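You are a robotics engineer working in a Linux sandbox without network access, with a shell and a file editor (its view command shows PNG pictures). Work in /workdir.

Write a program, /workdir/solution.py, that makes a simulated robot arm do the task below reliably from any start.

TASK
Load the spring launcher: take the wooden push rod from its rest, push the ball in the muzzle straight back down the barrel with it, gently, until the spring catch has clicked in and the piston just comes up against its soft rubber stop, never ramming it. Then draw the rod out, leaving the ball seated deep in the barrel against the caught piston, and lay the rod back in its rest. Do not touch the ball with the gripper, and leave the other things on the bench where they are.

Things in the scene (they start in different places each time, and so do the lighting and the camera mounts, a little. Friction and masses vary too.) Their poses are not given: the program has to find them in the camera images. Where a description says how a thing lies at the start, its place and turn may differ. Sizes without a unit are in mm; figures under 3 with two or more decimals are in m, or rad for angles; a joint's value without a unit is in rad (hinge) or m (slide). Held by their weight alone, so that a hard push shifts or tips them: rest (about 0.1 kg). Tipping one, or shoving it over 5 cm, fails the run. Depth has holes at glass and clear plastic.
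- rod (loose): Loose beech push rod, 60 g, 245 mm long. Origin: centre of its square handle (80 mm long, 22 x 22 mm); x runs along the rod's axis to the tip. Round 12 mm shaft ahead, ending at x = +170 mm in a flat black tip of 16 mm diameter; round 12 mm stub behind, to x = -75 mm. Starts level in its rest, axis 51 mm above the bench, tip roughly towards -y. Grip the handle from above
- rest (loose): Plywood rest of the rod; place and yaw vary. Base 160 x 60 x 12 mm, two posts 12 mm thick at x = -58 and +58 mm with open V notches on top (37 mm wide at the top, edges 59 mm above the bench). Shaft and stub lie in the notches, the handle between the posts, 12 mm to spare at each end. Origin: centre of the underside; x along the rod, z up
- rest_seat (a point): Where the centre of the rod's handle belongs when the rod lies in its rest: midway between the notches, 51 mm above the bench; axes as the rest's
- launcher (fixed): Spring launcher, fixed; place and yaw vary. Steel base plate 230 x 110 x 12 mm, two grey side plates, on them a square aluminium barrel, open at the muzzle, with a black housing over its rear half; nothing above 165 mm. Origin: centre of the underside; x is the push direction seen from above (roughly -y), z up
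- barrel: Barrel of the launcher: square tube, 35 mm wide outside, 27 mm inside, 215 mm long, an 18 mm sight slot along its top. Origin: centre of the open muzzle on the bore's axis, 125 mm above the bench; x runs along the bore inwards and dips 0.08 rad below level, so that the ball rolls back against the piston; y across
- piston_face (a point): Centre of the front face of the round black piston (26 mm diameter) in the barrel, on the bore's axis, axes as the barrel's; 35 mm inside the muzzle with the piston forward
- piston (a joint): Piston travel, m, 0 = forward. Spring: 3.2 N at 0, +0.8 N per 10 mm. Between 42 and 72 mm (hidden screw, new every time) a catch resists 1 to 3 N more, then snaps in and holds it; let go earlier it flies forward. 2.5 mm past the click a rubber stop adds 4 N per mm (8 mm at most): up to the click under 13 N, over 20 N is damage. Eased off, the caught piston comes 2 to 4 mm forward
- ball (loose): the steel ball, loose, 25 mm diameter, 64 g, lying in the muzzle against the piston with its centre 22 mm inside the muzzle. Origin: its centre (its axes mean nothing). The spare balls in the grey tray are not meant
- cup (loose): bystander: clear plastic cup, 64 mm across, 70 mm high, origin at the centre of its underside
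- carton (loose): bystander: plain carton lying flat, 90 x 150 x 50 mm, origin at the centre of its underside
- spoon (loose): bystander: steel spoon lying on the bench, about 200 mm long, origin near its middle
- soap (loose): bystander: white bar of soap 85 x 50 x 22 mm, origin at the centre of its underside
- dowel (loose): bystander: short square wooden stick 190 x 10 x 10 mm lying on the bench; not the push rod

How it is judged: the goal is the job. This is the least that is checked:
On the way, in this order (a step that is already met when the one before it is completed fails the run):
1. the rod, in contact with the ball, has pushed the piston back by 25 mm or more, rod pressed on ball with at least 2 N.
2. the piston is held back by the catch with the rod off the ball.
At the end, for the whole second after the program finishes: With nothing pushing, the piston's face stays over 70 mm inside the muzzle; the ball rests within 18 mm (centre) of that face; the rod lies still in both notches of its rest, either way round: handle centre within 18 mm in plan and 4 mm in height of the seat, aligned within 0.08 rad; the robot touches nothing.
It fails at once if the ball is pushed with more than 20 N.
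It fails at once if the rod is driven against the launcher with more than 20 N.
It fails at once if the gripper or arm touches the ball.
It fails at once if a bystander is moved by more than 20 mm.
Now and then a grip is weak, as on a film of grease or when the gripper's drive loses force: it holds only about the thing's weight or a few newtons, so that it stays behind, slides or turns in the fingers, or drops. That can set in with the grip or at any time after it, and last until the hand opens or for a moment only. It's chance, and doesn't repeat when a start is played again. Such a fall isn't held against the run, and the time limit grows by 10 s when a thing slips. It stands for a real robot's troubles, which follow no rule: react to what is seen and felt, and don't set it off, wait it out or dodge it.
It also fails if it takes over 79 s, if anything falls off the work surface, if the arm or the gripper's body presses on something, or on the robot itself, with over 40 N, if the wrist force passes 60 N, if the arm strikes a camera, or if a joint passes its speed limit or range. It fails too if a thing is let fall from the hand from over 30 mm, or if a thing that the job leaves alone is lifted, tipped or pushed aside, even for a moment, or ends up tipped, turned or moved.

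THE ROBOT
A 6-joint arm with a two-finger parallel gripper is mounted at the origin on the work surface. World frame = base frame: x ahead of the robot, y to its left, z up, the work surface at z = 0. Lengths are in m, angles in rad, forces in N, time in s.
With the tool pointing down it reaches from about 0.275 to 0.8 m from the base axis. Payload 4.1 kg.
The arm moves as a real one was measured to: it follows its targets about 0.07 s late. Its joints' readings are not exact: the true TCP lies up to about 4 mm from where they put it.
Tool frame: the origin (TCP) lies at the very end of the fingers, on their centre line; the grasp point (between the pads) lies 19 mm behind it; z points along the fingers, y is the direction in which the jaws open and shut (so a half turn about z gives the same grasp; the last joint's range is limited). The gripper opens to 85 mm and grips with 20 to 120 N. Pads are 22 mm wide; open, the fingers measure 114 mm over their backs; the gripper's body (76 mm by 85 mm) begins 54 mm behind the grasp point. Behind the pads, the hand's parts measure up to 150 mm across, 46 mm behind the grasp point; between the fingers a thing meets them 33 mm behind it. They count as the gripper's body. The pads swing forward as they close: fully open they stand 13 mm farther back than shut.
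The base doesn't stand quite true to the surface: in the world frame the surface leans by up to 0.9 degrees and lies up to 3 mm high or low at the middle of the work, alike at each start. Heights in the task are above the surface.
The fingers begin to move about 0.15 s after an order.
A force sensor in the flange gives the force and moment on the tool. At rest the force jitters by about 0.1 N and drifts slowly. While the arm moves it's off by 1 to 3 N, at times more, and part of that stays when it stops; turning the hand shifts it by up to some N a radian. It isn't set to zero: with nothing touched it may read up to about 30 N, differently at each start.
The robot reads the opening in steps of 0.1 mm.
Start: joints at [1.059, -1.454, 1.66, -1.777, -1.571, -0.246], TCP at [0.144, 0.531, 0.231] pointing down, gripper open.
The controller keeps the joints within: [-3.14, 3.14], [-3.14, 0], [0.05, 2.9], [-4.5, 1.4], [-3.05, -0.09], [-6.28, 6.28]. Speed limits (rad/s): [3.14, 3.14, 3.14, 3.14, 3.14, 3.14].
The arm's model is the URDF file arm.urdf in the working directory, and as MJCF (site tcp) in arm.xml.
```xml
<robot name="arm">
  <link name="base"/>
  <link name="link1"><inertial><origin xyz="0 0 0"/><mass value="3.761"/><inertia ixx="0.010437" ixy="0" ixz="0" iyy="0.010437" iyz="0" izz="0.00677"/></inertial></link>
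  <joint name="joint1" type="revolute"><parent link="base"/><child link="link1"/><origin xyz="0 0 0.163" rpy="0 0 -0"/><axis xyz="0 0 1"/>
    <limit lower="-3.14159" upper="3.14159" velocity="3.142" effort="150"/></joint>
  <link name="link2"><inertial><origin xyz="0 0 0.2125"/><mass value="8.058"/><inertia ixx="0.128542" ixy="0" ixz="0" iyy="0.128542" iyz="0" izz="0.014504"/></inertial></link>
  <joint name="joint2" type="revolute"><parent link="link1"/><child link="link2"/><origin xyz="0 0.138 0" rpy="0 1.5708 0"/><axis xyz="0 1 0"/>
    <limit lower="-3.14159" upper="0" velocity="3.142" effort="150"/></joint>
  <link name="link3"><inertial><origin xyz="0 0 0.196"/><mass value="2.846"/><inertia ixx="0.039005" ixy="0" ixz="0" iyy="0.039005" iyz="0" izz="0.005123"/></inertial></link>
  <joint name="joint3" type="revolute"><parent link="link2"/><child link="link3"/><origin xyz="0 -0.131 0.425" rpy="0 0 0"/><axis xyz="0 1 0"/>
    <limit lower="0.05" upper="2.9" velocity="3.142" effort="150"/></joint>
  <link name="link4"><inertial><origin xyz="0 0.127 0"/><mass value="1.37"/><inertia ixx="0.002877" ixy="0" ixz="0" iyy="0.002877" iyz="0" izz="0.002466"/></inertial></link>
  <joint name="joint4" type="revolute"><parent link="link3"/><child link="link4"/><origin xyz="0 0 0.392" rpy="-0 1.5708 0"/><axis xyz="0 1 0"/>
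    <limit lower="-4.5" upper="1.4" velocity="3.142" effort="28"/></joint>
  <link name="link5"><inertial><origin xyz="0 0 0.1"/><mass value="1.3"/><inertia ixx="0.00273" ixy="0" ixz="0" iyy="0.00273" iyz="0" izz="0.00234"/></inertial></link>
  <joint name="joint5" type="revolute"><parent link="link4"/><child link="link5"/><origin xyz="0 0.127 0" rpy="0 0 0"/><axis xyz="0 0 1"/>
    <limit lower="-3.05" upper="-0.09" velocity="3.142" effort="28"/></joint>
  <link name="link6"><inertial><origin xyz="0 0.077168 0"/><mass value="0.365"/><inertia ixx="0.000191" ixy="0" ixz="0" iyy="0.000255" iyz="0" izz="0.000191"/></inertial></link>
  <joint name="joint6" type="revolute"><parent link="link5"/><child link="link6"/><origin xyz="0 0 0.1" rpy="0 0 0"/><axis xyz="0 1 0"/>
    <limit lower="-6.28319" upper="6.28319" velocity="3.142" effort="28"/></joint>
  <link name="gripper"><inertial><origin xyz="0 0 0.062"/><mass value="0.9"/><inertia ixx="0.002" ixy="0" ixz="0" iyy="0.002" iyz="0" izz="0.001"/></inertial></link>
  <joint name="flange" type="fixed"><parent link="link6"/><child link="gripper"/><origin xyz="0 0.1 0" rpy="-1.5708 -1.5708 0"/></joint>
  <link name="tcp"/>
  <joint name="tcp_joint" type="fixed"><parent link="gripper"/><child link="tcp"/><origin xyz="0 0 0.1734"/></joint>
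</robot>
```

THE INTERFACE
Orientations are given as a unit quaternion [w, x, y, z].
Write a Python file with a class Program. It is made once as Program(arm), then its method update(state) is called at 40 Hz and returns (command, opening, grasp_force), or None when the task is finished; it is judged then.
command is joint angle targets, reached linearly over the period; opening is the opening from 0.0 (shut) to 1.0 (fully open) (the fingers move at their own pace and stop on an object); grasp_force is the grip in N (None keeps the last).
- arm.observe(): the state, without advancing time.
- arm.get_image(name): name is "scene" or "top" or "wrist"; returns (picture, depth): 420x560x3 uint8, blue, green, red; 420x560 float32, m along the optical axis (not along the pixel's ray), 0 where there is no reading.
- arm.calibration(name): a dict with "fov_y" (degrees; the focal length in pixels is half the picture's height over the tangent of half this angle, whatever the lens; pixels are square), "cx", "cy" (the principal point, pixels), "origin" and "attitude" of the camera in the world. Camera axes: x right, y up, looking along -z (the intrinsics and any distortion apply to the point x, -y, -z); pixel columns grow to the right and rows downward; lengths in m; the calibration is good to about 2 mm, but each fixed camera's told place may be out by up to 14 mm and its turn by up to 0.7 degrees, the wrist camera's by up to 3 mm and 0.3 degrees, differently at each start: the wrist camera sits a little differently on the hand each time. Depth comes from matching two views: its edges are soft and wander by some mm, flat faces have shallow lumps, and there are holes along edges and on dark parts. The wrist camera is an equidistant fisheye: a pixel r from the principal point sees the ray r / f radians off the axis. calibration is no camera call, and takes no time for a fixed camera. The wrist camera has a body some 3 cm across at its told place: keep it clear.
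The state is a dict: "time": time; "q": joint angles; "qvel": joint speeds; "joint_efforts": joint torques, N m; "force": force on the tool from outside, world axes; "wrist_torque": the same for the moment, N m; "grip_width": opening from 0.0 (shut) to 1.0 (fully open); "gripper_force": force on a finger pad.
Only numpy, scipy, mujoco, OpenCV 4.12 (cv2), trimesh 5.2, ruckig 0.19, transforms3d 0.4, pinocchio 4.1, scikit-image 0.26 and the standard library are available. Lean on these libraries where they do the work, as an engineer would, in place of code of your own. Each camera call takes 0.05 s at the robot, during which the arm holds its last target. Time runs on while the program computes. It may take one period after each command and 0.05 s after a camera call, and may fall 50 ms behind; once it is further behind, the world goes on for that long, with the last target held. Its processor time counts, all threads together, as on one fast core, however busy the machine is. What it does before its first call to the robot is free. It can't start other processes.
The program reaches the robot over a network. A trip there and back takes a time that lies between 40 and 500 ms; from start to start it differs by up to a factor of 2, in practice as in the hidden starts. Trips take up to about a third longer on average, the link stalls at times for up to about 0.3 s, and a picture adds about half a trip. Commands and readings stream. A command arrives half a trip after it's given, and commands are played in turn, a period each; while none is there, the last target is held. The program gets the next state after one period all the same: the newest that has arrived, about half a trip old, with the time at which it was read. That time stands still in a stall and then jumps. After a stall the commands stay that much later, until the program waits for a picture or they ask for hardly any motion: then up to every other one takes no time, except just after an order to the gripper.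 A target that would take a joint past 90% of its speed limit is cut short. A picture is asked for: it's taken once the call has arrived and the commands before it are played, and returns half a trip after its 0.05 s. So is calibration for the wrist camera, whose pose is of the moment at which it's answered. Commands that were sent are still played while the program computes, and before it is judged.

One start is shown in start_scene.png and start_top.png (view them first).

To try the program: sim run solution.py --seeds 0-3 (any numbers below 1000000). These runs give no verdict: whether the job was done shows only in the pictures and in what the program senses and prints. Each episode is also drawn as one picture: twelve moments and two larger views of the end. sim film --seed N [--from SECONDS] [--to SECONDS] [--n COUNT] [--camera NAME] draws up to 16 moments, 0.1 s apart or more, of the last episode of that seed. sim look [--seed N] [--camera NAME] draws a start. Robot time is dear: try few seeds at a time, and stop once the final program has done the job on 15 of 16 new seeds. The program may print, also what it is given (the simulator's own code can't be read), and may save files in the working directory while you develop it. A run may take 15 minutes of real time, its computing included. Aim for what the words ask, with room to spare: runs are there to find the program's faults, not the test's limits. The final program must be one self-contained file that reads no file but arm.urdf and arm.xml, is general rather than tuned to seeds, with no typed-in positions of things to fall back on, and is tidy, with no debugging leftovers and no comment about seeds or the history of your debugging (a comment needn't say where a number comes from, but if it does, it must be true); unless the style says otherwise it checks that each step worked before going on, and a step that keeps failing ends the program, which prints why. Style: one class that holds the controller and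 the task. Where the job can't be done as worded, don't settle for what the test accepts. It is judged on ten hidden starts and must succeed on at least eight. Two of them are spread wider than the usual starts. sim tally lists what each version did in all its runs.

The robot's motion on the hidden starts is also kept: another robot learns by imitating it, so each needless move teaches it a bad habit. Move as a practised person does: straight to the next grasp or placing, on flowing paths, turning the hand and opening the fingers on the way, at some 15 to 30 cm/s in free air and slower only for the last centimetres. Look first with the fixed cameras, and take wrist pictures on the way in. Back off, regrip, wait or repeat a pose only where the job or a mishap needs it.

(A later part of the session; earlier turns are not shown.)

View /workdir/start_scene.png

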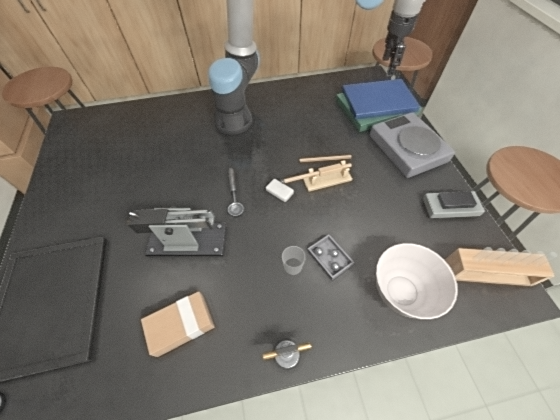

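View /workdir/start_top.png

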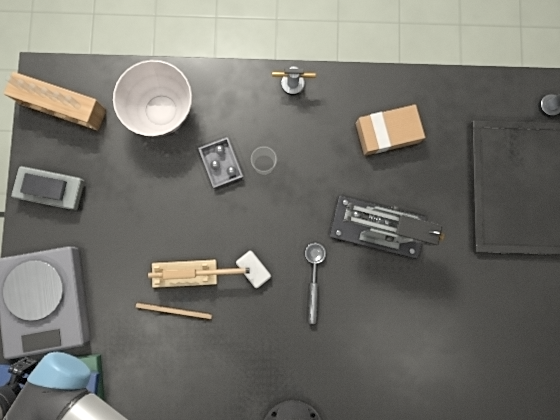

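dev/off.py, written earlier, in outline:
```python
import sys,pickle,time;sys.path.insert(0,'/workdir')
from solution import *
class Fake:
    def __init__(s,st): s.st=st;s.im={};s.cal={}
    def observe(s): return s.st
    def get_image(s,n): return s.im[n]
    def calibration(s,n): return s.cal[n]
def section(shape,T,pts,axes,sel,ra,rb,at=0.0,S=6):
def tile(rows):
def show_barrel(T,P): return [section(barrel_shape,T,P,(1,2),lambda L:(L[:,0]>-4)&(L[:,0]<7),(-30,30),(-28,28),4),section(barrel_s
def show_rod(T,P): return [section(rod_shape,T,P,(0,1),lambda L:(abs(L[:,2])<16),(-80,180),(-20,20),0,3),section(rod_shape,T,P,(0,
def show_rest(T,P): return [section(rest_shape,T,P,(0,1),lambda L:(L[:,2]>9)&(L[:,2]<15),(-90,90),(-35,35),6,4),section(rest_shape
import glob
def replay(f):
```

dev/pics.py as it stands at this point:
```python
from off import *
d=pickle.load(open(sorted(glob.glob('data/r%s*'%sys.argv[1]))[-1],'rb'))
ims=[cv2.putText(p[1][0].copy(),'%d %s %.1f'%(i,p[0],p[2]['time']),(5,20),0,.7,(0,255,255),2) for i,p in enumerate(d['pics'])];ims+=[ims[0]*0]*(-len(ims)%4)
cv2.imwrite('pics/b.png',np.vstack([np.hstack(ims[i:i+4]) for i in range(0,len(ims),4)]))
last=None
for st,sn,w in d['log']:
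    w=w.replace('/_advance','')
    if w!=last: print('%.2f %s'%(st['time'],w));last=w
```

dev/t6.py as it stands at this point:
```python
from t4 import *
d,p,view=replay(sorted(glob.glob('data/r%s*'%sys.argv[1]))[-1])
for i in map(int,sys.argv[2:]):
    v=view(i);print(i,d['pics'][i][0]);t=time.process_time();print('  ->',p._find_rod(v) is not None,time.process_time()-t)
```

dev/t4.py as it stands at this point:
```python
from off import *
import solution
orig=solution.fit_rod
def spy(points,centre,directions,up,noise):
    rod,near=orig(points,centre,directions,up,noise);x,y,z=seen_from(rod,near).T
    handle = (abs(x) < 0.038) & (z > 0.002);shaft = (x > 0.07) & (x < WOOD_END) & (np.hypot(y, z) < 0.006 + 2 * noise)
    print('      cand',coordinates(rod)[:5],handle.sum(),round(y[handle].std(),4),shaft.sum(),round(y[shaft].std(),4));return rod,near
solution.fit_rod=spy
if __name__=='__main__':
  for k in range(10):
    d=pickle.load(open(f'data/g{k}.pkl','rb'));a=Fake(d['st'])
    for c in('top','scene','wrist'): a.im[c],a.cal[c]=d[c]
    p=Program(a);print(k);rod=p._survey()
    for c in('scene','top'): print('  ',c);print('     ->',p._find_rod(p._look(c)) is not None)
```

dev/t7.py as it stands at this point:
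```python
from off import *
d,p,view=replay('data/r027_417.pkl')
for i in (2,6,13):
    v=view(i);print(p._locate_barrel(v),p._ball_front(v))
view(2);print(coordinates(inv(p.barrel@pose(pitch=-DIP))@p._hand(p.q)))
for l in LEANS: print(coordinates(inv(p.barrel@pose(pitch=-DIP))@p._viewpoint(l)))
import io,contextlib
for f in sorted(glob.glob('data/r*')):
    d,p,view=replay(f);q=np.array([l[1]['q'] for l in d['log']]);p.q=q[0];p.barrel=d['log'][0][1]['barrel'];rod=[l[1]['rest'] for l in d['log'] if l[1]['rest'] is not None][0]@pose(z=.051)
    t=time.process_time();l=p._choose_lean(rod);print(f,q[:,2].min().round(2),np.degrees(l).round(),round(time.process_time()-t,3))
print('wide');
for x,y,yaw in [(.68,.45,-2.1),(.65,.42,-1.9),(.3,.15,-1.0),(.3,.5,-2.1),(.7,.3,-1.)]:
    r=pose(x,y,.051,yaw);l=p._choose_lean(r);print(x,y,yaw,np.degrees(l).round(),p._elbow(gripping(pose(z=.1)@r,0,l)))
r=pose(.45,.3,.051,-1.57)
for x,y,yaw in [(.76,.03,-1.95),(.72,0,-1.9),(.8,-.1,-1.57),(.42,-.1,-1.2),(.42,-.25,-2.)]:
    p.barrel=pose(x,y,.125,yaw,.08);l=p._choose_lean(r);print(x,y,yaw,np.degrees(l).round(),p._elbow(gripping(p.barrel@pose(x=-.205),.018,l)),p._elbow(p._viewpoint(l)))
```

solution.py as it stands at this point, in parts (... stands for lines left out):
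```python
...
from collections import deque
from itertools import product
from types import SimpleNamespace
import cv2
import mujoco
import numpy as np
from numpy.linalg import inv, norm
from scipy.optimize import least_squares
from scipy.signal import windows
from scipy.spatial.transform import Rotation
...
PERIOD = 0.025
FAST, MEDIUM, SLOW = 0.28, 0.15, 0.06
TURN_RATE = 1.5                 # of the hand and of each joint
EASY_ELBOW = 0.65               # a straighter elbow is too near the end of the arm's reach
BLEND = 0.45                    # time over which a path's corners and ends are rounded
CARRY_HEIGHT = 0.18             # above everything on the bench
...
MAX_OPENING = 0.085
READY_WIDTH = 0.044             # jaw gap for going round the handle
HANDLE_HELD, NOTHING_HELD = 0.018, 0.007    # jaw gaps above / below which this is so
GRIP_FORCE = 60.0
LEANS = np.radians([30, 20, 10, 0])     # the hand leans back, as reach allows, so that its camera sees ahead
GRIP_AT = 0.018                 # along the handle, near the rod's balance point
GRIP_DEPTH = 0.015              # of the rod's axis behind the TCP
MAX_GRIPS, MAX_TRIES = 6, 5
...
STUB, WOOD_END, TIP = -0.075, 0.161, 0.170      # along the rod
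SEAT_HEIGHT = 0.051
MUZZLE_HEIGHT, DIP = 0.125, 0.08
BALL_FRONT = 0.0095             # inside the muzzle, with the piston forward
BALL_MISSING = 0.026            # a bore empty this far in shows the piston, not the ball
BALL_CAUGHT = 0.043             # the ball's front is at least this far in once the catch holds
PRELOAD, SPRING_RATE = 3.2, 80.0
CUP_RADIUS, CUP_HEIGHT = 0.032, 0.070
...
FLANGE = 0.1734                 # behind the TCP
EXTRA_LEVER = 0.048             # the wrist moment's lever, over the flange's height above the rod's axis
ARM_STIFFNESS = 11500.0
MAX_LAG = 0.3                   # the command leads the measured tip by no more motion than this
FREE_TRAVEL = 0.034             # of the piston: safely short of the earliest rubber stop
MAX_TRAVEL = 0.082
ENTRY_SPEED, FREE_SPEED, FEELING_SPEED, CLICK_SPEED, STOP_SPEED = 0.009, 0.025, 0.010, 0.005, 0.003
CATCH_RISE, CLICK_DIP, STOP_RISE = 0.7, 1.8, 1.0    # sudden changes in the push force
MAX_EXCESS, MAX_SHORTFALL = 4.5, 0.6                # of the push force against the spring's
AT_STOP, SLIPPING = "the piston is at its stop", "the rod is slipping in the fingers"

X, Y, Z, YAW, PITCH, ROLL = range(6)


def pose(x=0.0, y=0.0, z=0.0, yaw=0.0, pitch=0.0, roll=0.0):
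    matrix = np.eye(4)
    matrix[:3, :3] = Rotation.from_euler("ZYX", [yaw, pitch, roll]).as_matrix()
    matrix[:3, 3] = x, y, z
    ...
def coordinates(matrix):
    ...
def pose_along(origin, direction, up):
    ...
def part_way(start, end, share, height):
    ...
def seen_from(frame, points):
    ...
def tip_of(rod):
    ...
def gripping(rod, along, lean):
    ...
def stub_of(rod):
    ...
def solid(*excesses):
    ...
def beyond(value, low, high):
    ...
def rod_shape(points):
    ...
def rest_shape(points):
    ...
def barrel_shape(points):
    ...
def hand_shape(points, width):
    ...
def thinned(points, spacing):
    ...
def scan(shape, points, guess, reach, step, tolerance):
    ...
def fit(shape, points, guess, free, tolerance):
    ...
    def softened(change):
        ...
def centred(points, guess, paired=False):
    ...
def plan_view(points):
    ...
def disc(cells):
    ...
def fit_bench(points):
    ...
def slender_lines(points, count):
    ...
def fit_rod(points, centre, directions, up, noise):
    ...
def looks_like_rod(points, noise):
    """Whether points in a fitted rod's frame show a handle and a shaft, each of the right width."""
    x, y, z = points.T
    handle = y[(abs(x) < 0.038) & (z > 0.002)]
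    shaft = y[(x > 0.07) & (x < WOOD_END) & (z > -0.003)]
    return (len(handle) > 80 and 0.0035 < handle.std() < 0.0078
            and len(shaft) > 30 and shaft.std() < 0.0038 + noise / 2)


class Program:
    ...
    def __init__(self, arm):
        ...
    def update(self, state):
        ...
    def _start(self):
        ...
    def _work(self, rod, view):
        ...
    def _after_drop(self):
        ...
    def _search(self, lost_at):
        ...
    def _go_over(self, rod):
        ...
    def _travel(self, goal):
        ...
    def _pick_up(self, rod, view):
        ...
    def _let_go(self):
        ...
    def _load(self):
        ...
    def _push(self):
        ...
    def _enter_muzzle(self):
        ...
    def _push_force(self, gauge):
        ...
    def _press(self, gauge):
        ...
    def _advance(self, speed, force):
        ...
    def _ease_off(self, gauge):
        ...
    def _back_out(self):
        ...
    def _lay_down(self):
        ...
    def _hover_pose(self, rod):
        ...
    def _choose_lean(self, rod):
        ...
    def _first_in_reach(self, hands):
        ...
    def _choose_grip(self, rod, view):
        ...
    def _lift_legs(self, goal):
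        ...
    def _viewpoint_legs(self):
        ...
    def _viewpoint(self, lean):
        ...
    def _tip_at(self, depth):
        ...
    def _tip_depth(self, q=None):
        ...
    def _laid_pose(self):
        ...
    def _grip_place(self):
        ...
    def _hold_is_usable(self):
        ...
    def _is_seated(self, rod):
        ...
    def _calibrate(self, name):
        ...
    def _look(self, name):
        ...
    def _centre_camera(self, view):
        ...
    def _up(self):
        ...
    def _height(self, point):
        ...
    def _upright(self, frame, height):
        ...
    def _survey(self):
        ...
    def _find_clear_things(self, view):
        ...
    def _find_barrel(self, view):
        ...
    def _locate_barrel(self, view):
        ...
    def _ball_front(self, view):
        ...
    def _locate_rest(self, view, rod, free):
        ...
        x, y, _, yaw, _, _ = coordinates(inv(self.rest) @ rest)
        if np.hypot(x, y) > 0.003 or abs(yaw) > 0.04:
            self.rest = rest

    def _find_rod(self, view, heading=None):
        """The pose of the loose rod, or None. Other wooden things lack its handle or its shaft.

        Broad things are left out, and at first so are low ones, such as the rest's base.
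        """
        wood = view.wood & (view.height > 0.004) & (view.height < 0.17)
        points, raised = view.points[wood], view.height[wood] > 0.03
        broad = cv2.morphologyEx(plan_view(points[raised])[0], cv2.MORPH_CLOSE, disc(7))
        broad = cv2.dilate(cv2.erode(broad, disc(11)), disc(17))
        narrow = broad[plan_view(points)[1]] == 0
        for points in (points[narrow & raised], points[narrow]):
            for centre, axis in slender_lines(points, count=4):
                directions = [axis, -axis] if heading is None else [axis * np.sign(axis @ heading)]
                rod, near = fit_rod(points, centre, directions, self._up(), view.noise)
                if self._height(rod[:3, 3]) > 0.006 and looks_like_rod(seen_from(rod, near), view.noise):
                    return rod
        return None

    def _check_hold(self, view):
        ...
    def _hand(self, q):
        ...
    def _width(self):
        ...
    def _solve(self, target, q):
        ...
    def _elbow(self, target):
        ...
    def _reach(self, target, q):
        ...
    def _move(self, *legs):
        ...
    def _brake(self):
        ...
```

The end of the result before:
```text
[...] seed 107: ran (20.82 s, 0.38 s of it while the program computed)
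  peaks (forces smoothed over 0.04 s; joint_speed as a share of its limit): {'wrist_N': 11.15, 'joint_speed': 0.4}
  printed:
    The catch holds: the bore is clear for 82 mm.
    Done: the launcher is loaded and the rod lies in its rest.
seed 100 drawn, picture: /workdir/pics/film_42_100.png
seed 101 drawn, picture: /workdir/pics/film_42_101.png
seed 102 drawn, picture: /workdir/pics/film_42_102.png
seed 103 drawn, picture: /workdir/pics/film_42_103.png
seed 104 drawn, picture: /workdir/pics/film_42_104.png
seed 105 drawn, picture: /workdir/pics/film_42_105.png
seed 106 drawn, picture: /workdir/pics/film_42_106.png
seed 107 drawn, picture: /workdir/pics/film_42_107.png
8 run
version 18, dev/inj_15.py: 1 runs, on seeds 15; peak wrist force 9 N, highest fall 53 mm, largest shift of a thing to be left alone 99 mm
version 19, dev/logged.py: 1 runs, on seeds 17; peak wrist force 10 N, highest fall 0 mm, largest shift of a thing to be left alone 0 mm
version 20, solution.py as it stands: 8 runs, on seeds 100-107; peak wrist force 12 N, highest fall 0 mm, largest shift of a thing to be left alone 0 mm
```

```bash
cd /workdir; sim run solution.py --seeds 108-115 | grep -v drawn; sim tally | tail -1; python3 - <<'E'
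import cv2,glob,numpy as np
ims=[]
for s in range(100,116):
    im=cv2.imread(sorted(glob.glob(f'/workdir/pics/film_*_{s}.png'))[-1])
    a=im[675:1125,170:400];b=im[780:1030,850:1200]
    ims.append(cv2.putText(np.vstack([cv2.resize(a[:350],(230,350))[:, :].copy() if 0 else np.pad(a[30:350],((0,0),(60,60),(0,0))),b]),str(s),(3,18),0,.6,(0,255,255),2))
cv2.imwrite('/workdir/pics/a.png',np.vstack([np.hstack(ims[i:i+6]+[ims[0]*0]*(6-len(ims[i:i+6]))) for i in (0,6,12)]))
E
```

View /workdir/pics/a.png

```text
seed 108: ran (22.0 s, 0.3 s of it while the program computed)
  peaks (forces smoothed over 0.04 s; joint_speed as a share of its limit): {'wrist_N': 11.4, 'joint_speed': 0.44}
  printed:
    The catch holds: the bore is clear for 79 mm.
    Done: the launcher is loaded and the rod lies in its rest.
seed 109: ran (21.14 s, 0.17 s of it while the program computed)
  peaks (forces smoothed over 0.04 s; joint_speed as a share of its limit): {'wrist_N': 9.92, 'joint_speed': 0.41}
  printed:
    The catch holds: the bore is clear for 66 mm.
    Done: the launcher is loaded and the rod lies in its rest.
seed 110: ran (22.02 s, 0.31 s of it while the program computed)
  peaks (forces smoothed over 0.04 s; joint_speed as a share of its limit): {'wrist_N': 10.61, 'joint_speed': 0.44}
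  printed:
    The catch holds: the bore is clear for 74 mm.
    Done: the launcher is loaded and the rod lies in its rest.
seed 111: ran (21.16 s, 0.27 s of it while the program computed)
  peaks (forces smoothed over 0.04 s; joint_speed as a share of its limit): {'wrist_N': 11.21, 'joint_speed': 0.39}
  printed:
    The catch holds: the bore is clear for 81 mm.
    Done: the launcher is loaded and the rod lies in its rest.
seed 112: ran (19.72 s, 0.22 s of it while the program computed)
  peaks (forces smoothed over 0.04 s; joint_speed as a share of its limit): {'wrist_N': 9.72, 'joint_speed': 0.45}
  printed:
    The catch holds: the bore is clear for 63 mm.
    Done: the launcher is loaded and the rod lies in its rest.
seed 113: ran (20.45 s, 0.28 s of it while the program computed)
  peaks (forces smoothed over 0.04 s; joint_speed as a share of its limit): {'wrist_N': 9.47, 'joint_speed': 0.44}
  printed:
    The catch holds: the bore is clear for 56 mm.
    Done: the launcher is loaded and the rod lies in its rest.
seed 114: ran (21.23 s, 0.3 s of it while the program computed)
  peaks (forces smoothed over 0.04 s; joint_speed as a share of its limit): {'wrist_N': 10.33, 'joint_speed': 0.42}
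  printed:
    The catch holds: the bore is clear for 66 mm.
    Done: the launcher is loaded and the rod lies in its rest.
seed 115: ran (20.14 s, 0.21 s of it while the program computed)
  peaks (forces smoothed over 0.04 s; joint_speed as a share of its limit): {'wrist_N': 9.6, 'joint_speed': 0.44}
  printed:
    The catch holds: the bore is clear for 64 mm.
    Done: the launcher is loaded and the rod lies in its rest.
8 run
version 20, solution.py as it stands: 16 runs, on seeds 100-115; peak wrist force 12 N, highest fall 0 mm, largest shift of a thing to be left alone 0 mm
```

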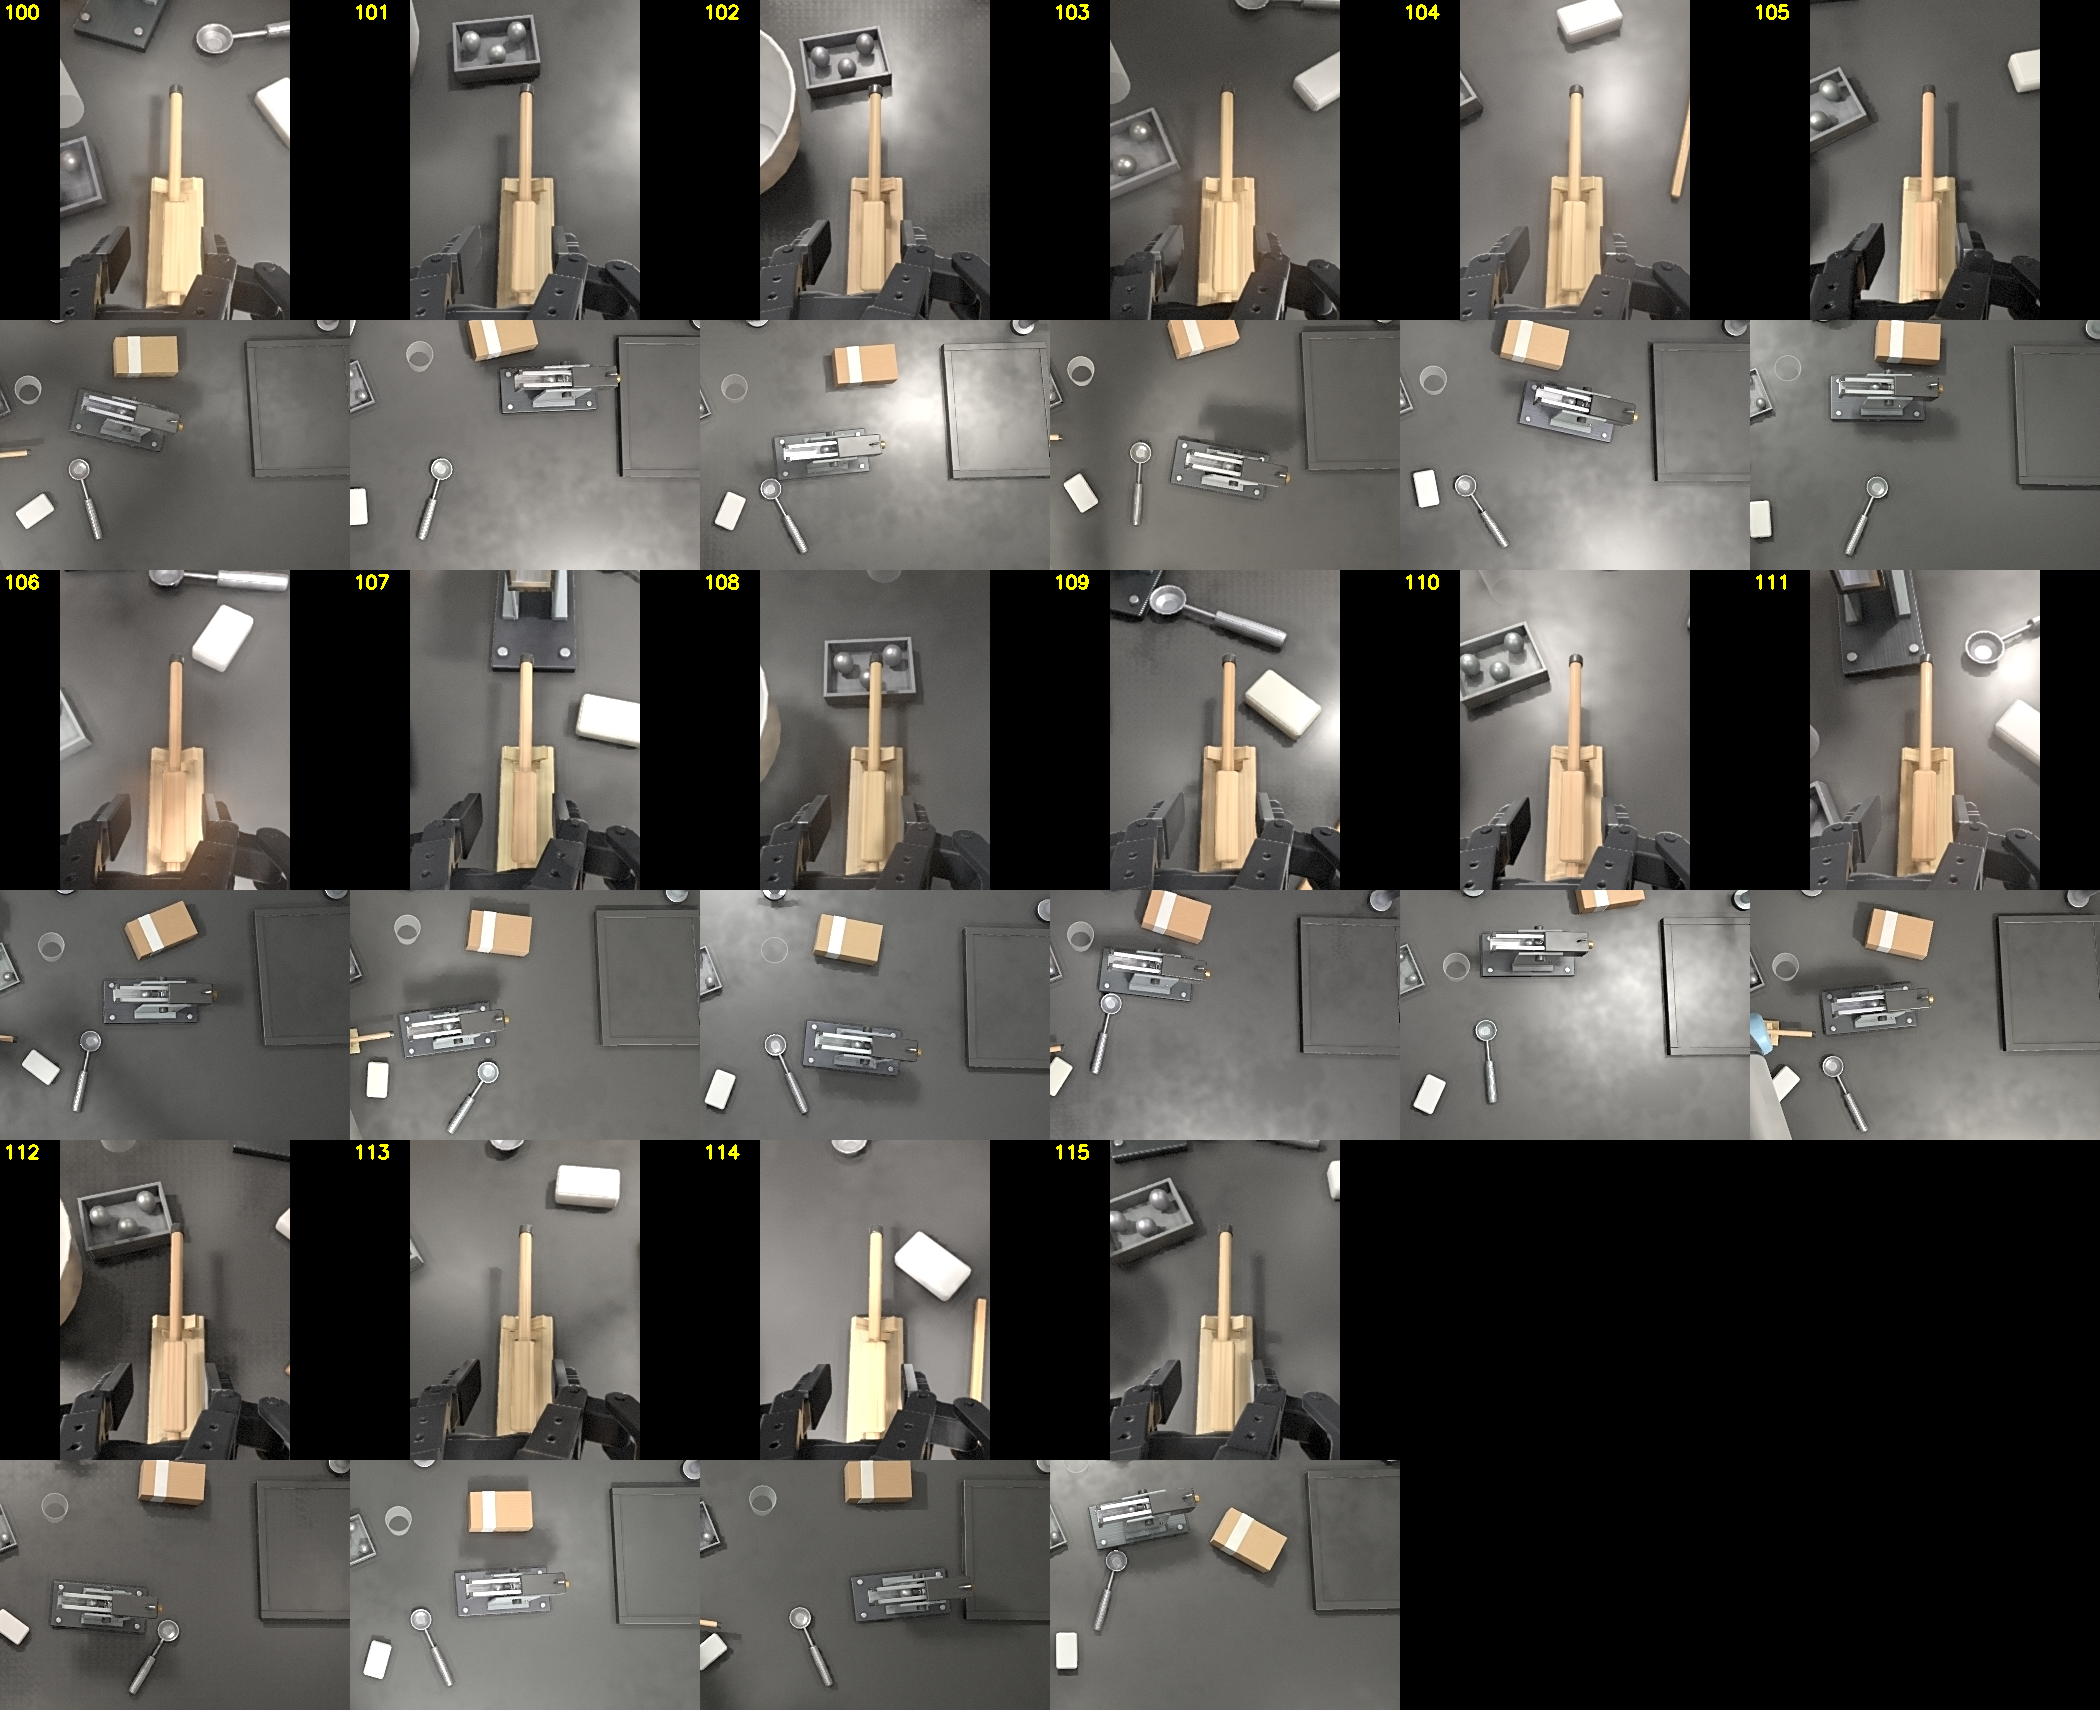

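```bash
cd /workdir; cat > dev/t10.py <<'E'
from off import *
def smoke(f,order,drop_after,loaded=False):
    d=pickle.load(open(f,'rb'));pics=[d['pics'][i] for i in order]
    class Arm:
        st=dict(d['cal']['wrist'][1]);n=0
        def observe(s): return s.st
        def calibration(s,n): return d['cal'][n][0]
        def get_image(s,n):
            x=pics[s.n];s.n+=1;assert x[0]==n,(x[0],n);s.st=x[2];return x[1]
    a=Arm();p=Program(a);held=0;dropped=False;st=dict(a.st);last=None
    for k in range(3000):
        r=p.update(st)
        if r is None: break
        held+=p.hold is not None
        if held==drop_after and not dropped: dropped=True;p.loaded=loaded;st=dict(st,q=r[0],grip_width=0.,gripper_force=0.);continue
        st=dict(st,q=r[0],grip_width=max(r[1],.248),gripper_force=60.*(r[1]==0))
    print(' ->',k/40,'s, pictures used',a.n,'of',len(pics))
print('drop, bench pick, lay down');smoke('data/r023_759.pkl',[0,1,2,3,6,7],45,True)
print('drop, ball gone');smoke('data/r027_417.pkl',[0,1,4,5,6,14,15],50)
E
python3 dev/t10.py; python3 - <<'E'
import ast,re
s=open('/workdir/solution.py').read();t=ast.parse(s)
names=[n.name for n in ast.walk(t) if isinstance(n,ast.FunctionDef)]+re.findall(r'\b[A-Z][A-Z_]{2,}\b',s)
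print('unused:',[n for n in set(names) if len(re.findall(r'\b'+n+r'\b',s))<2]);print('undefined:',set(re.findall(r'self\.(_\w+)\(',s))-set(names))
E
sim tally | tail -1
```

```text
drop, bench pick, lay down
The rod has slipped out of the fingers.
unused: ['ROLL', 'MORPH_CLOSE', 'MORPH_ELLIPSE', 'update', '__init__', 'MORPH_GRADIENT']
undefined: set()
version 20, solution.py as it stands: 16 runs, on seeds 100-115; peak wrist force 12 N, highest fall 0 mm, largest shift of a thing to be left alone 0 mm
Traceback (most recent call last):
  File "/workdir/dev/t10.py", line 18, in <module>
    print('drop, bench pick, lay down');smoke('data/r023_759.pkl',[0,1,2,3,6,7],45,True)
                                        ~~~~~^^^^^^^^^^^^^^^^^^^^^^^^^^^^^^^^^^^^^^^^^^^
  File "/workdir/dev/t10.py", line 12, in smoke
    r=p.update(st)
  File "/workdir/solution.py", line 298, in update
    next(self.steps)
    ~~~~^^^^^^^^^^^^
  File "/workdir/solution.py", line 349, in _after_drop
    yield from self._work(rod, view)
  File "/workdir/solution.py", line 333, in _work
    rod, view = yield from self._go_over(rod)
                ^^^^^^^^^^^^^^^^^^^^^^^^^^^^^
  File "/workdir/solution.py", line 370, in _go_over
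    rod = yield from self._search(rod)
          ^^^^^^^^^^^^^^^^^^^^^^^^^^^^
  File "/workdir/solution.py", line 358, in _search
    rod = self._find_rod(self._look(name))
                         ~~~~~~~~~~^^^^^^
  File "/workdir/solution.py", line 714, in _look
    picture, depth = self.arm.get_image(name)
                     ~~~~~~~~~~~~~~~~~~^^^^^^
  File "/workdir/dev/t10.py", line 9, in get_image
    x=pics[s.n];s.n+=1;assert x[0]==n,(x[0],n);s.st=x[2];return x[1]
      ~~~~^^^^^
IndexError: list index out of range
```

```bash
cd /workdir; python3 - <<'E'
s=open('dev/t10.py').read()
s=s.replace("x=pics[s.n];","import inspect;print('   pic',order[s.n] if s.n<len(order) else None,'asked by',inspect.stack()[2].function);x=pics[s.n];")
open('dev/t10.py','w').write(s)
E
python3 dev/t10.py 2>&1 | grep -v '^  File\|\^\^\|^    [a-z~]'; python3 dev/pics.py 023 | head -20;  python3 -c "
import pickle;d=pickle.load(open('/workdir/data/r023_759.pkl','rb'));print([(p[0],round(p[2]['time'],1),p[3]['hold'] is not None) for p in d['pics']])"
```

```text
drop, bench pick, lay down
   pic 0 asked by _survey
   pic 1 asked by _start
The rod has slipped out of the fingers.
   pic 2 asked by _search
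   pic 3 asked by _go_over
   pic 6 asked by _lay_down
   pic 7 asked by _go_over
   pic None asked by _search
Traceback (most recent call last):
IndexError: list index out of range
0.04 _start/_move
2.38 _start/_work/_pick_up/_move
3.56 _start/_work/_pick_up
3.96 _start/_work/_load/_move
5.39 _after_drop/_brake
5.58 _after_drop/_search/_travel/_move
6.94 _after_drop/_go_over/_travel/_move
8.31 _after_drop/_work/_pick_up/_move
9.57 _after_drop/_work/_pick_up
9.97 _after_drop/_work/_load/_move
13.28 _after_drop/_work/_load/_push/_enter_muzzle
13.98 _after_drop/_work/_load/_push/_press
21.02 _after_drop/_work/_load/_push/_ease_off
22.96 _after_drop/_work/_lay_down/_move
26.68 _after_drop/_work/_lay_down/_wait
26.88 _after_drop/_work/_go_over/_travel/_move
27.54 _after_drop
[('top', 0.2, False), ('wrist', 2.6, False), ('wrist', 7.1, False), ('wrist', 8.5, False), ('wrist', 12.1, True), ('wrist', 23.1, True), ('wrist', 25.3, True), ('wrist', 27.7, False)]
```

```bash
cd /workdir; python3 dev/t6.py 023 7 1 2>/dev/null; cat > dev/t11.py <<'E'
from off import *
import solution
st=[]
orig=solution.looks_like_rod
def spy(P,noise):
    x,y,z=P.T;h=y[(abs(x)<.038)&(z>.002)];s=y[(x>.07)&(x<WOOD_END)&(z>-.003)];r=orig(P,noise)
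    st.append('%s h%d %.1f s%d %.1f'%('OK' if r else '--',len(h),h.std()*1e3 if len(h) else 0,len(s),s.std()*1e3 if len(s) else 0));return r
solution.looks_like_rod=spy
for f in sorted(glob.glob('data/r*')):
    d,p,view=replay(f)
    for i,x in enumerate(d['pics']):
        if x[3]['hold'] is None:
            st.clear();r=p._find_rod(view(i),heading=np.array([0,-1,0]) if i<2 else None);print(f[5:],i,x[0],'MISS' if r is None else '',st[-3:])
E
python3 dev/t11.py 2>/dev/null; python3 - <<'E'
import sys;sys.path.insert(0,'/workdir/dev')
from off import *
d,p,view=replay('data/r023_759.pkl');im=d['pics'][7][1][0];f=im.astype(float);ch=(f[...,2]-f[...,0])/(f.sum(2)+30)
cv2.imwrite('pics/a.png',np.hstack([im,cv2.applyColorMap(np.clip(ch/0.2*255,0,255).astype(np.uint8),cv2.COLORMAP_TURBO),np.dstack([(ch>.06)*255]*3).astype(np.uint8)]))
E
```

View /workdir/pics/a.png

```text
7 wrist
      cand [ 0.388   0.3529  0.05   -1.2337 -0.0032] 49 0.0056 396 0.0025
      cand [ 0.1912  0.1849  0.0008  1.2371 -0.0113] 111 0.0027 505 0.0034
      cand [ 0.3879  0.3531  0.0501 -1.2338 -0.0029] 47 0.0056 397 0.0025
      cand [ 0.3716  0.3574  0.0065 -1.3953  0.0075] 10 0.0119 53 0.0016
      cand [ 0.3944  0.3083  0.0003  0.2923 -0.0206] 465 0.01 0 nan
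  -> False 0.5270221310000001
1 wrist
      cand [ 0.3902  0.3497  0.0499 -1.2414 -0.0046] 602 0.005 379 0.0025
  -> True 0.13905219400000002
r012_203.pkl 0 top  ['OK h208 5.2 s106 3.2']
r012_203.pkl 1 wrist  ['OK h784 5.8 s355 2.4']
r012_203.pkl 5 wrist  ['OK h752 5.6 s389 2.4']
r012_59.pkl 0 top  ['OK h195 4.7 s120 2.9']
r012_59.pkl 1 wrist  ['OK h721 5.4 s383 2.7']
r012_59.pkl 5 wrist  ['OK h756 5.6 s397 2.6']
r012_704.pkl 0 top  ['OK h168 4.2 s80 3.0']
r012_704.pkl 1 wrist  ['OK h703 5.5 s375 2.5']
r012_704.pkl 5 wrist  ['OK h751 5.5 s369 2.5']
r015_1784.pkl 0 top  ['OK h181 5.1 s86 2.5']
r015_1784.pkl 1 wrist  ['OK h682 5.9 s402 2.6']
r015_1784.pkl 5 wrist  ['OK h751 5.6 s370 2.5']
r015_312.pkl 0 top  ['OK h225 5.2 s115 2.7']
r015_312.pkl 1 wrist  ['OK h764 5.6 s399 2.6']
r015_312.pkl 5 wrist  ['OK h732 5.5 s395 2.6']
r015_417.pkl 0 top  ['OK h214 5.3 s132 3.3']
r015_417.pkl 1 wrist  ['OK h753 5.6 s387 2.6']
r015_417.pkl 5 wrist  ['OK h730 5.4 s387 2.5']
r015_742.pkl 0 top  ['OK h217 6.1 s80 2.9']
r015_742.pkl 1 wrist  ['OK h748 5.6 s400 2.5']
r015_742.pkl 5 wrist  ['OK h761 5.8 s383 2.5']
r019_43.pkl 0 top  ['OK h207 5.0 s128 4.9']
r019_43.pkl 1 wrist  ['OK h747 5.7 s400 3.0']
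r019_43.pkl 5 wrist  ['OK h753 5.6 s379 2.6']
r019_759.pkl 0 top  ['OK h191 4.8 s115 3.1']
r019_759.pkl 1 wrist  ['OK h606 5.2 s379 2.5']
r021_759.pkl 0 top  ['OK h191 4.8 s115 3.1']
r021_759.pkl 1 wrist  ['OK h597 5.2 s393 2.5']
r021_759.pkl 2 wrist MISS ['-- h0 0.0 s156 2.0', '-- h0 0.0 s156 2.0']
r021_759.pkl 3 scene MISS ['-- h0 0.0 s69 2.3', '-- h23 6.0 s86 4.9', '-- h0 0.0 s64 2.4']
r021_759.pkl 4 top MISS ['-- h18 6.5 s0 0.0', '-- h28 8.7 s0 0.0', '-- h35 4.6 s149 7.5']
r021_759.pkl 5 wrist MISS ['-- h0 0.0 s91 2.0', '-- h11 1.2 s228 4.9', '-- h0 0.0 s90 2.0']
r021_759.pkl 6 wrist MISS []
r022_519.pkl 0 top  ['OK h207 5.1 s105 3.0']
r022_519.pkl 1 wrist  ['OK h766 5.6 s377 2.6']
r022_519.pkl 5 wrist  ['OK h730 5.3 s381 2.6']
r023_759.pkl 0 top  ['OK h191 4.8 s115 3.1']
r023_759.pkl 1 wrist  ['OK h602 5.0 s380 2.5']
r023_759.pkl 2 wrist  ['-- h14 4.7 s91 4.9', 'OK h642 5.8 s332 2.7']
r023_759.pkl 3 wrist  ['-- h11 1.3 s12 0.8', 'OK h776 5.8 s438 3.0']
r023_759.pkl 7 wrist MISS ['-- h49 5.6 s399 2.5', '-- h47 5.6 s400 2.5', '-- h10 11.9 s53 1.6']
r024_519.pkl 0 top  ['OK h207 5.1 s105 3.0']
r024_519.pkl 1 wrist  ['OK h770 5.6 s373 2.5']
r024_519.pkl 6 wrist MISS ['-- h3 4.5 s0 0.0']
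r024_519.pkl 7 wrist MISS ['-- h85 8.3 s121 11.0', '-- h17 5.0 s242 7.2']
r024_519.pkl 8 scene  ['-- h44 2.7 s0 0.0', '-- h2 1.2 s27 8.0', 'OK h152 6.2 s107 4.8']
r024_519.pkl 9 wrist  ['-- h0 0.0 s66 2.2', 'OK h730 5.8 s448 3.0']
r024_519.pkl 13 wrist  ['OK h746 5.6 s368 2.5']
r025_1158.pkl 0 top  ['OK h161 4.4 s94 2.7']
r025_1158.pkl 1 wrist  ['OK h675 5.8 s360 2.4']
r025_1158.pkl 3 wrist  ['-- h0 0.0 s49 8.6', '-- h4 2.8 s275 2.1', 'OK h106 7.0 s79 1.5']
r025_1158.pkl 4 scene  ['OK h143 6.3 s65 3.1']
r025_1158.pkl 5 wrist  ['OK h713 5.9 s405 2.7']
r025_1158.pkl 9 wrist  ['OK h776 5.7 s393 2.6']
r025_661.pkl 0 top  ['OK h209 4.9 s124 3.0']
r025_661.pkl 1 wrist  ['OK h736 5.6 s365 2.6']
r025_661.pkl 6 wrist  ['OK h730 5.6 s388 2.7']
r025_661.pkl 10 wrist  ['OK h742 5.4 s375 2.7']
r027_307.pkl 0 top  ['OK h210 6.4 s106 2.9']
r027_307.pkl 1 wrist  ['OK h709 5.7 s370 2.5']
r027_417.pkl 0 top  ['OK h169 4.2 s99 2.8']
r027_417.pkl 1 wrist  ['OK h734 5.5 s385 2.5']
r027_417.pkl 4 wrist  ['-- h0 0.0 s23 1.3', 'OK h638 5.8 s394 2.9']
r027_417.pkl 5 wrist  ['-- h0 0.0 s254 1.4', '-- h0 0.0 s32 1.8', 'OK h757 5.7 s424 2.8']
r027_417.pkl 15 wrist  ['OK h764 5.6 s388 2.6']
r027_960.pkl 0 top  ['OK h201 5.0 s119 3.9']
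r027_960.pkl 1 wrist  ['OK h750 5.6 s367 2.4']
r027_960.pkl 3 wrist  ['OK h622 5.4 s350 2.7']
r027_960.pkl 4 wrist  ['-- h267 6.0 s0 0.0', 'OK h768 5.9 s427 2.8']
r027_960.pkl 16 wrist  ['OK h758 5.6 s399 2.7']
r030_307.pkl 0 top  ['OK h210 6.4 s106 2.9']
r030_307.pkl 1 wrist  ['OK h746 5.6 s429 2.6']
r030_307.pkl 5 wrist  ['OK h153 5.1 s429 2.7']
r030_307.pkl 7 wrist  ['OK h742 5.7 s403 2.7']
r030_519.pkl 0 top  ['OK h207 5.1 s105 3.0']
r030_519.pkl 1 wrist  ['OK h749 5.5 s411 2.6']
r030_519.pkl 3 wrist  ['OK h718 6.7 s401 2.7']
r030_519.pkl 4 wrist  ['OK h929 7.1 s518 3.0']
r030_519.pkl 7 wrist  ['OK h1043 7.1 s437 2.7']
r030_868.pkl 0 top  ['OK h183 4.9 s107 3.2']
r030_868.pkl 1 wrist  ['OK h745 5.7 s411 2.8']
r030_868.pkl 5 wrist  ['OK h756 5.7 s345 2.7']
r033_1915.pkl 0 top  ['OK h202 5.0 s134 4.4']
r033_1915.pkl 1 wrist  ['OK h773 5.8 s359 2.6']
r033_1915.pkl 5 wrist  ['OK h759 5.6 s356 2.6']
```

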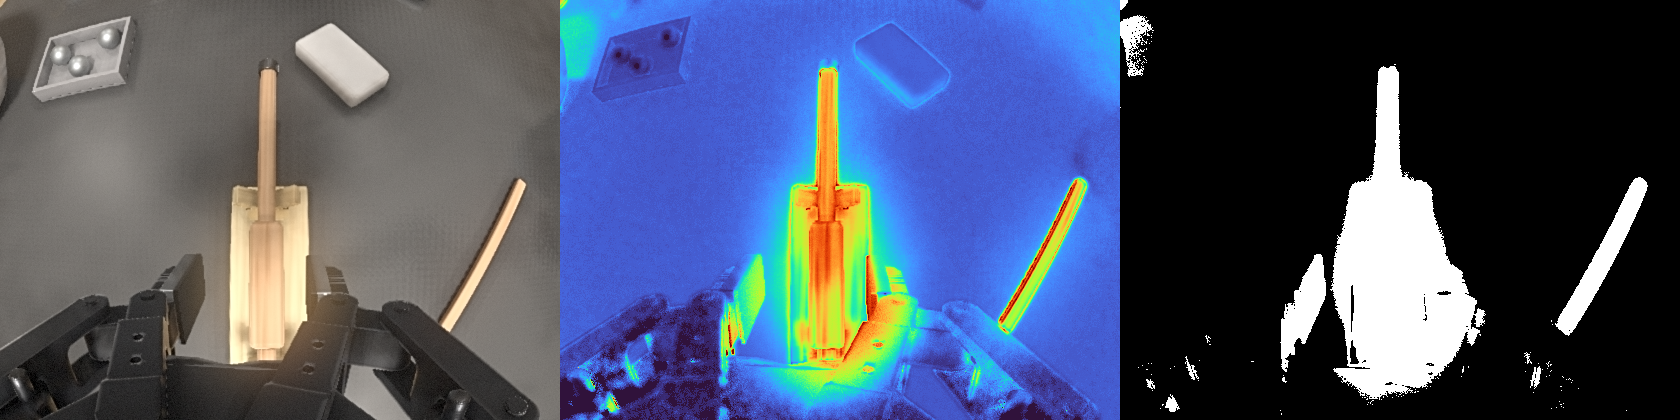

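```bash
cd /workdir; python3 - <<'E'
exec(open('/workdir/dev/ed.py').read())
between("        Broad things are left out","            for centre, axis in slender_lines(points, count=4)",'''        It is sought first without broad things and low ones, such as the carton and the rest's base.
        """
        wood = view.wood & (view.height > 0.004) & (view.height < 0.17)
        # Glare from bright wood tints the fingers.
        wood[wood] = hand_shape(seen_from(view.hand, view.points[wood]), self._width()) > 0.005
        points, height = view.points[wood], view.height[wood]
        raised = height > 0.03
        broad = cv2.morphologyEx(plan_view(points[raised & (height < 0.058)])[0], cv2.MORPH_CLOSE, disc(7))
        broad = cv2.dilate(cv2.erode(broad, disc(11)), disc(17))
        narrow = broad[plan_view(points)[1]] == 0
        for points in (points[narrow & raised], points[narrow], points[raised]):
''')
rep("shaft.std() < 0.0038 + noise / 2","shaft.std() < 0.0036 + 0.75 * noise")
rep("X, Y, Z, YAW, PITCH, ROLL = range(6)","X, Y, Z, YAW, PITCH = range(5)")
save()
E
python3 dev/t11.py 2>/dev/null | grep -v "  \['OK h[0-9]* [0-9.]* s[0-9]* [0-9.]*'\]"; python3 dev/t11.py 2>/dev/null | grep 759; python3 dev/t10.py 2>&1 | tail -22; python3 dev/t4.py 2>&1 | grep -c True
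```

```text
r021_759.pkl 2 wrist MISS ['-- h419 9.4 s60 7.7', '-- h548 8.6 s0 0.0', '-- h715 8.9 s0 0.0']
r021_759.pkl 3 scene MISS ['-- h287 8.0 s0 0.0', '-- h536 10.2 s140 7.7', '-- h467 9.6 s0 0.0']
r021_759.pkl 4 top MISS ['-- h342 9.2 s0 0.0', '-- h214 9.4 s87 6.3', '-- h356 9.5 s0 0.0']
r021_759.pkl 5 wrist MISS ['-- h282 9.1 s17 9.6', '-- h332 9.4 s0 0.0', '-- h358 11.0 s106 8.8']
r021_759.pkl 6 wrist MISS ['-- h1439 11.0 s484 9.1', '-- h1323 11.0 s420 8.0', '-- h474 8.8 s263 8.3']
r023_759.pkl 2 wrist  ['-- h14 4.7 s91 4.9', 'OK h642 5.8 s332 2.7']
r024_519.pkl 6 wrist MISS ['-- h105 5.4 s1 0.0', '-- h105 5.4 s1 0.0']
r024_519.pkl 7 wrist MISS ['-- h85 8.3 s121 11.0', '-- h17 5.0 s242 7.2', '-- h85 8.3 s121 11.0']
r024_519.pkl 8 scene  ['-- h35 2.7 s0 0.0', '-- h5 5.6 s26 8.0', 'OK h143 6.1 s108 4.7']
r024_519.pkl 9 wrist  ['-- h0 0.0 s66 2.2', 'OK h730 5.8 s448 3.0']
r025_1158.pkl 3 wrist  ['-- h0 0.0 s49 8.6', '-- h4 2.8 s275 2.1', 'OK h106 7.0 s79 1.5']
r027_417.pkl 4 wrist  ['-- h0 0.0 s23 1.3', 'OK h638 5.8 s394 2.9']
r027_417.pkl 5 wrist  ['-- h0 0.0 s254 1.4', '-- h0 0.0 s32 1.8', 'OK h757 5.7 s424 2.8']
r027_960.pkl 4 wrist  ['-- h267 6.0 s0 0.0', 'OK h768 5.9 s427 2.8']
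r019_759.pkl 0 top  ['OK h191 4.6 s121 3.1']
r019_759.pkl 1 wrist  ['OK h606 5.2 s379 2.5']
r021_759.pkl 0 top  ['OK h191 4.6 s121 3.1']
r021_759.pkl 1 wrist  ['OK h597 5.2 s393 2.5']
r021_759.pkl 2 wrist MISS ['-- h419 9.4 s60 7.7', '-- h548 8.6 s0 0.0', '-- h715 8.9 s0 0.0']
r021_759.pkl 3 scene MISS ['-- h287 8.0 s0 0.0', '-- h536 10.2 s140 7.7', '-- h467 9.6 s0 0.0']
r021_759.pkl 4 top MISS ['-- h342 9.2 s0 0.0', '-- h214 9.4 s87 6.3', '-- h356 9.5 s0 0.0']
r021_759.pkl 5 wrist MISS ['-- h282 9.1 s17 9.6', '-- h332 9.4 s0 0.0', '-- h358 11.0 s106 8.8']
r021_759.pkl 6 wrist MISS ['-- h1439 11.0 s484 9.1', '-- h1323 11.0 s420 8.0', '-- h474 8.8 s263 8.3']
r023_759.pkl 0 top  ['OK h191 4.6 s121 3.1']
r023_759.pkl 1 wrist  ['OK h602 5.0 s380 2.5']
r023_759.pkl 2 wrist  ['-- h14 4.7 s91 4.9', 'OK h642 5.8 s332 2.7']
r023_759.pkl 3 wrist  ['OK h776 5.8 s438 3.0']
r023_759.pkl 7 wrist  ['OK h769 5.6 s399 2.5']
r033_1915.pkl 5 wrist  ['OK h759 5.6 s356 2.6']
drop, bench pick, lay down
   pic 0 asked by _survey
   pic 1 asked by _start
The rod has slipped out of the fingers.
   pic 2 asked by _search
   pic 3 asked by _go_over
   pic 6 asked by _lay_down
   pic 7 asked by _go_over
Done: the launcher is loaded and the rod lies in its rest.
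 -> 12.0 s, pictures used 6 of 6
drop, ball gone
   pic 0 asked by _survey
   pic 1 asked by _start
The rod has slipped out of the fingers.
   pic 4 asked by _search
   pic 5 asked by _go_over
   pic 6 asked by _load
   pic 14 asked by _lay_down
   pic 15 asked by _go_over
Giving up: the ball has left the barrel, and the gripper may not touch it.
 -> 12.475 s, pictures used 7 of 7
18
```

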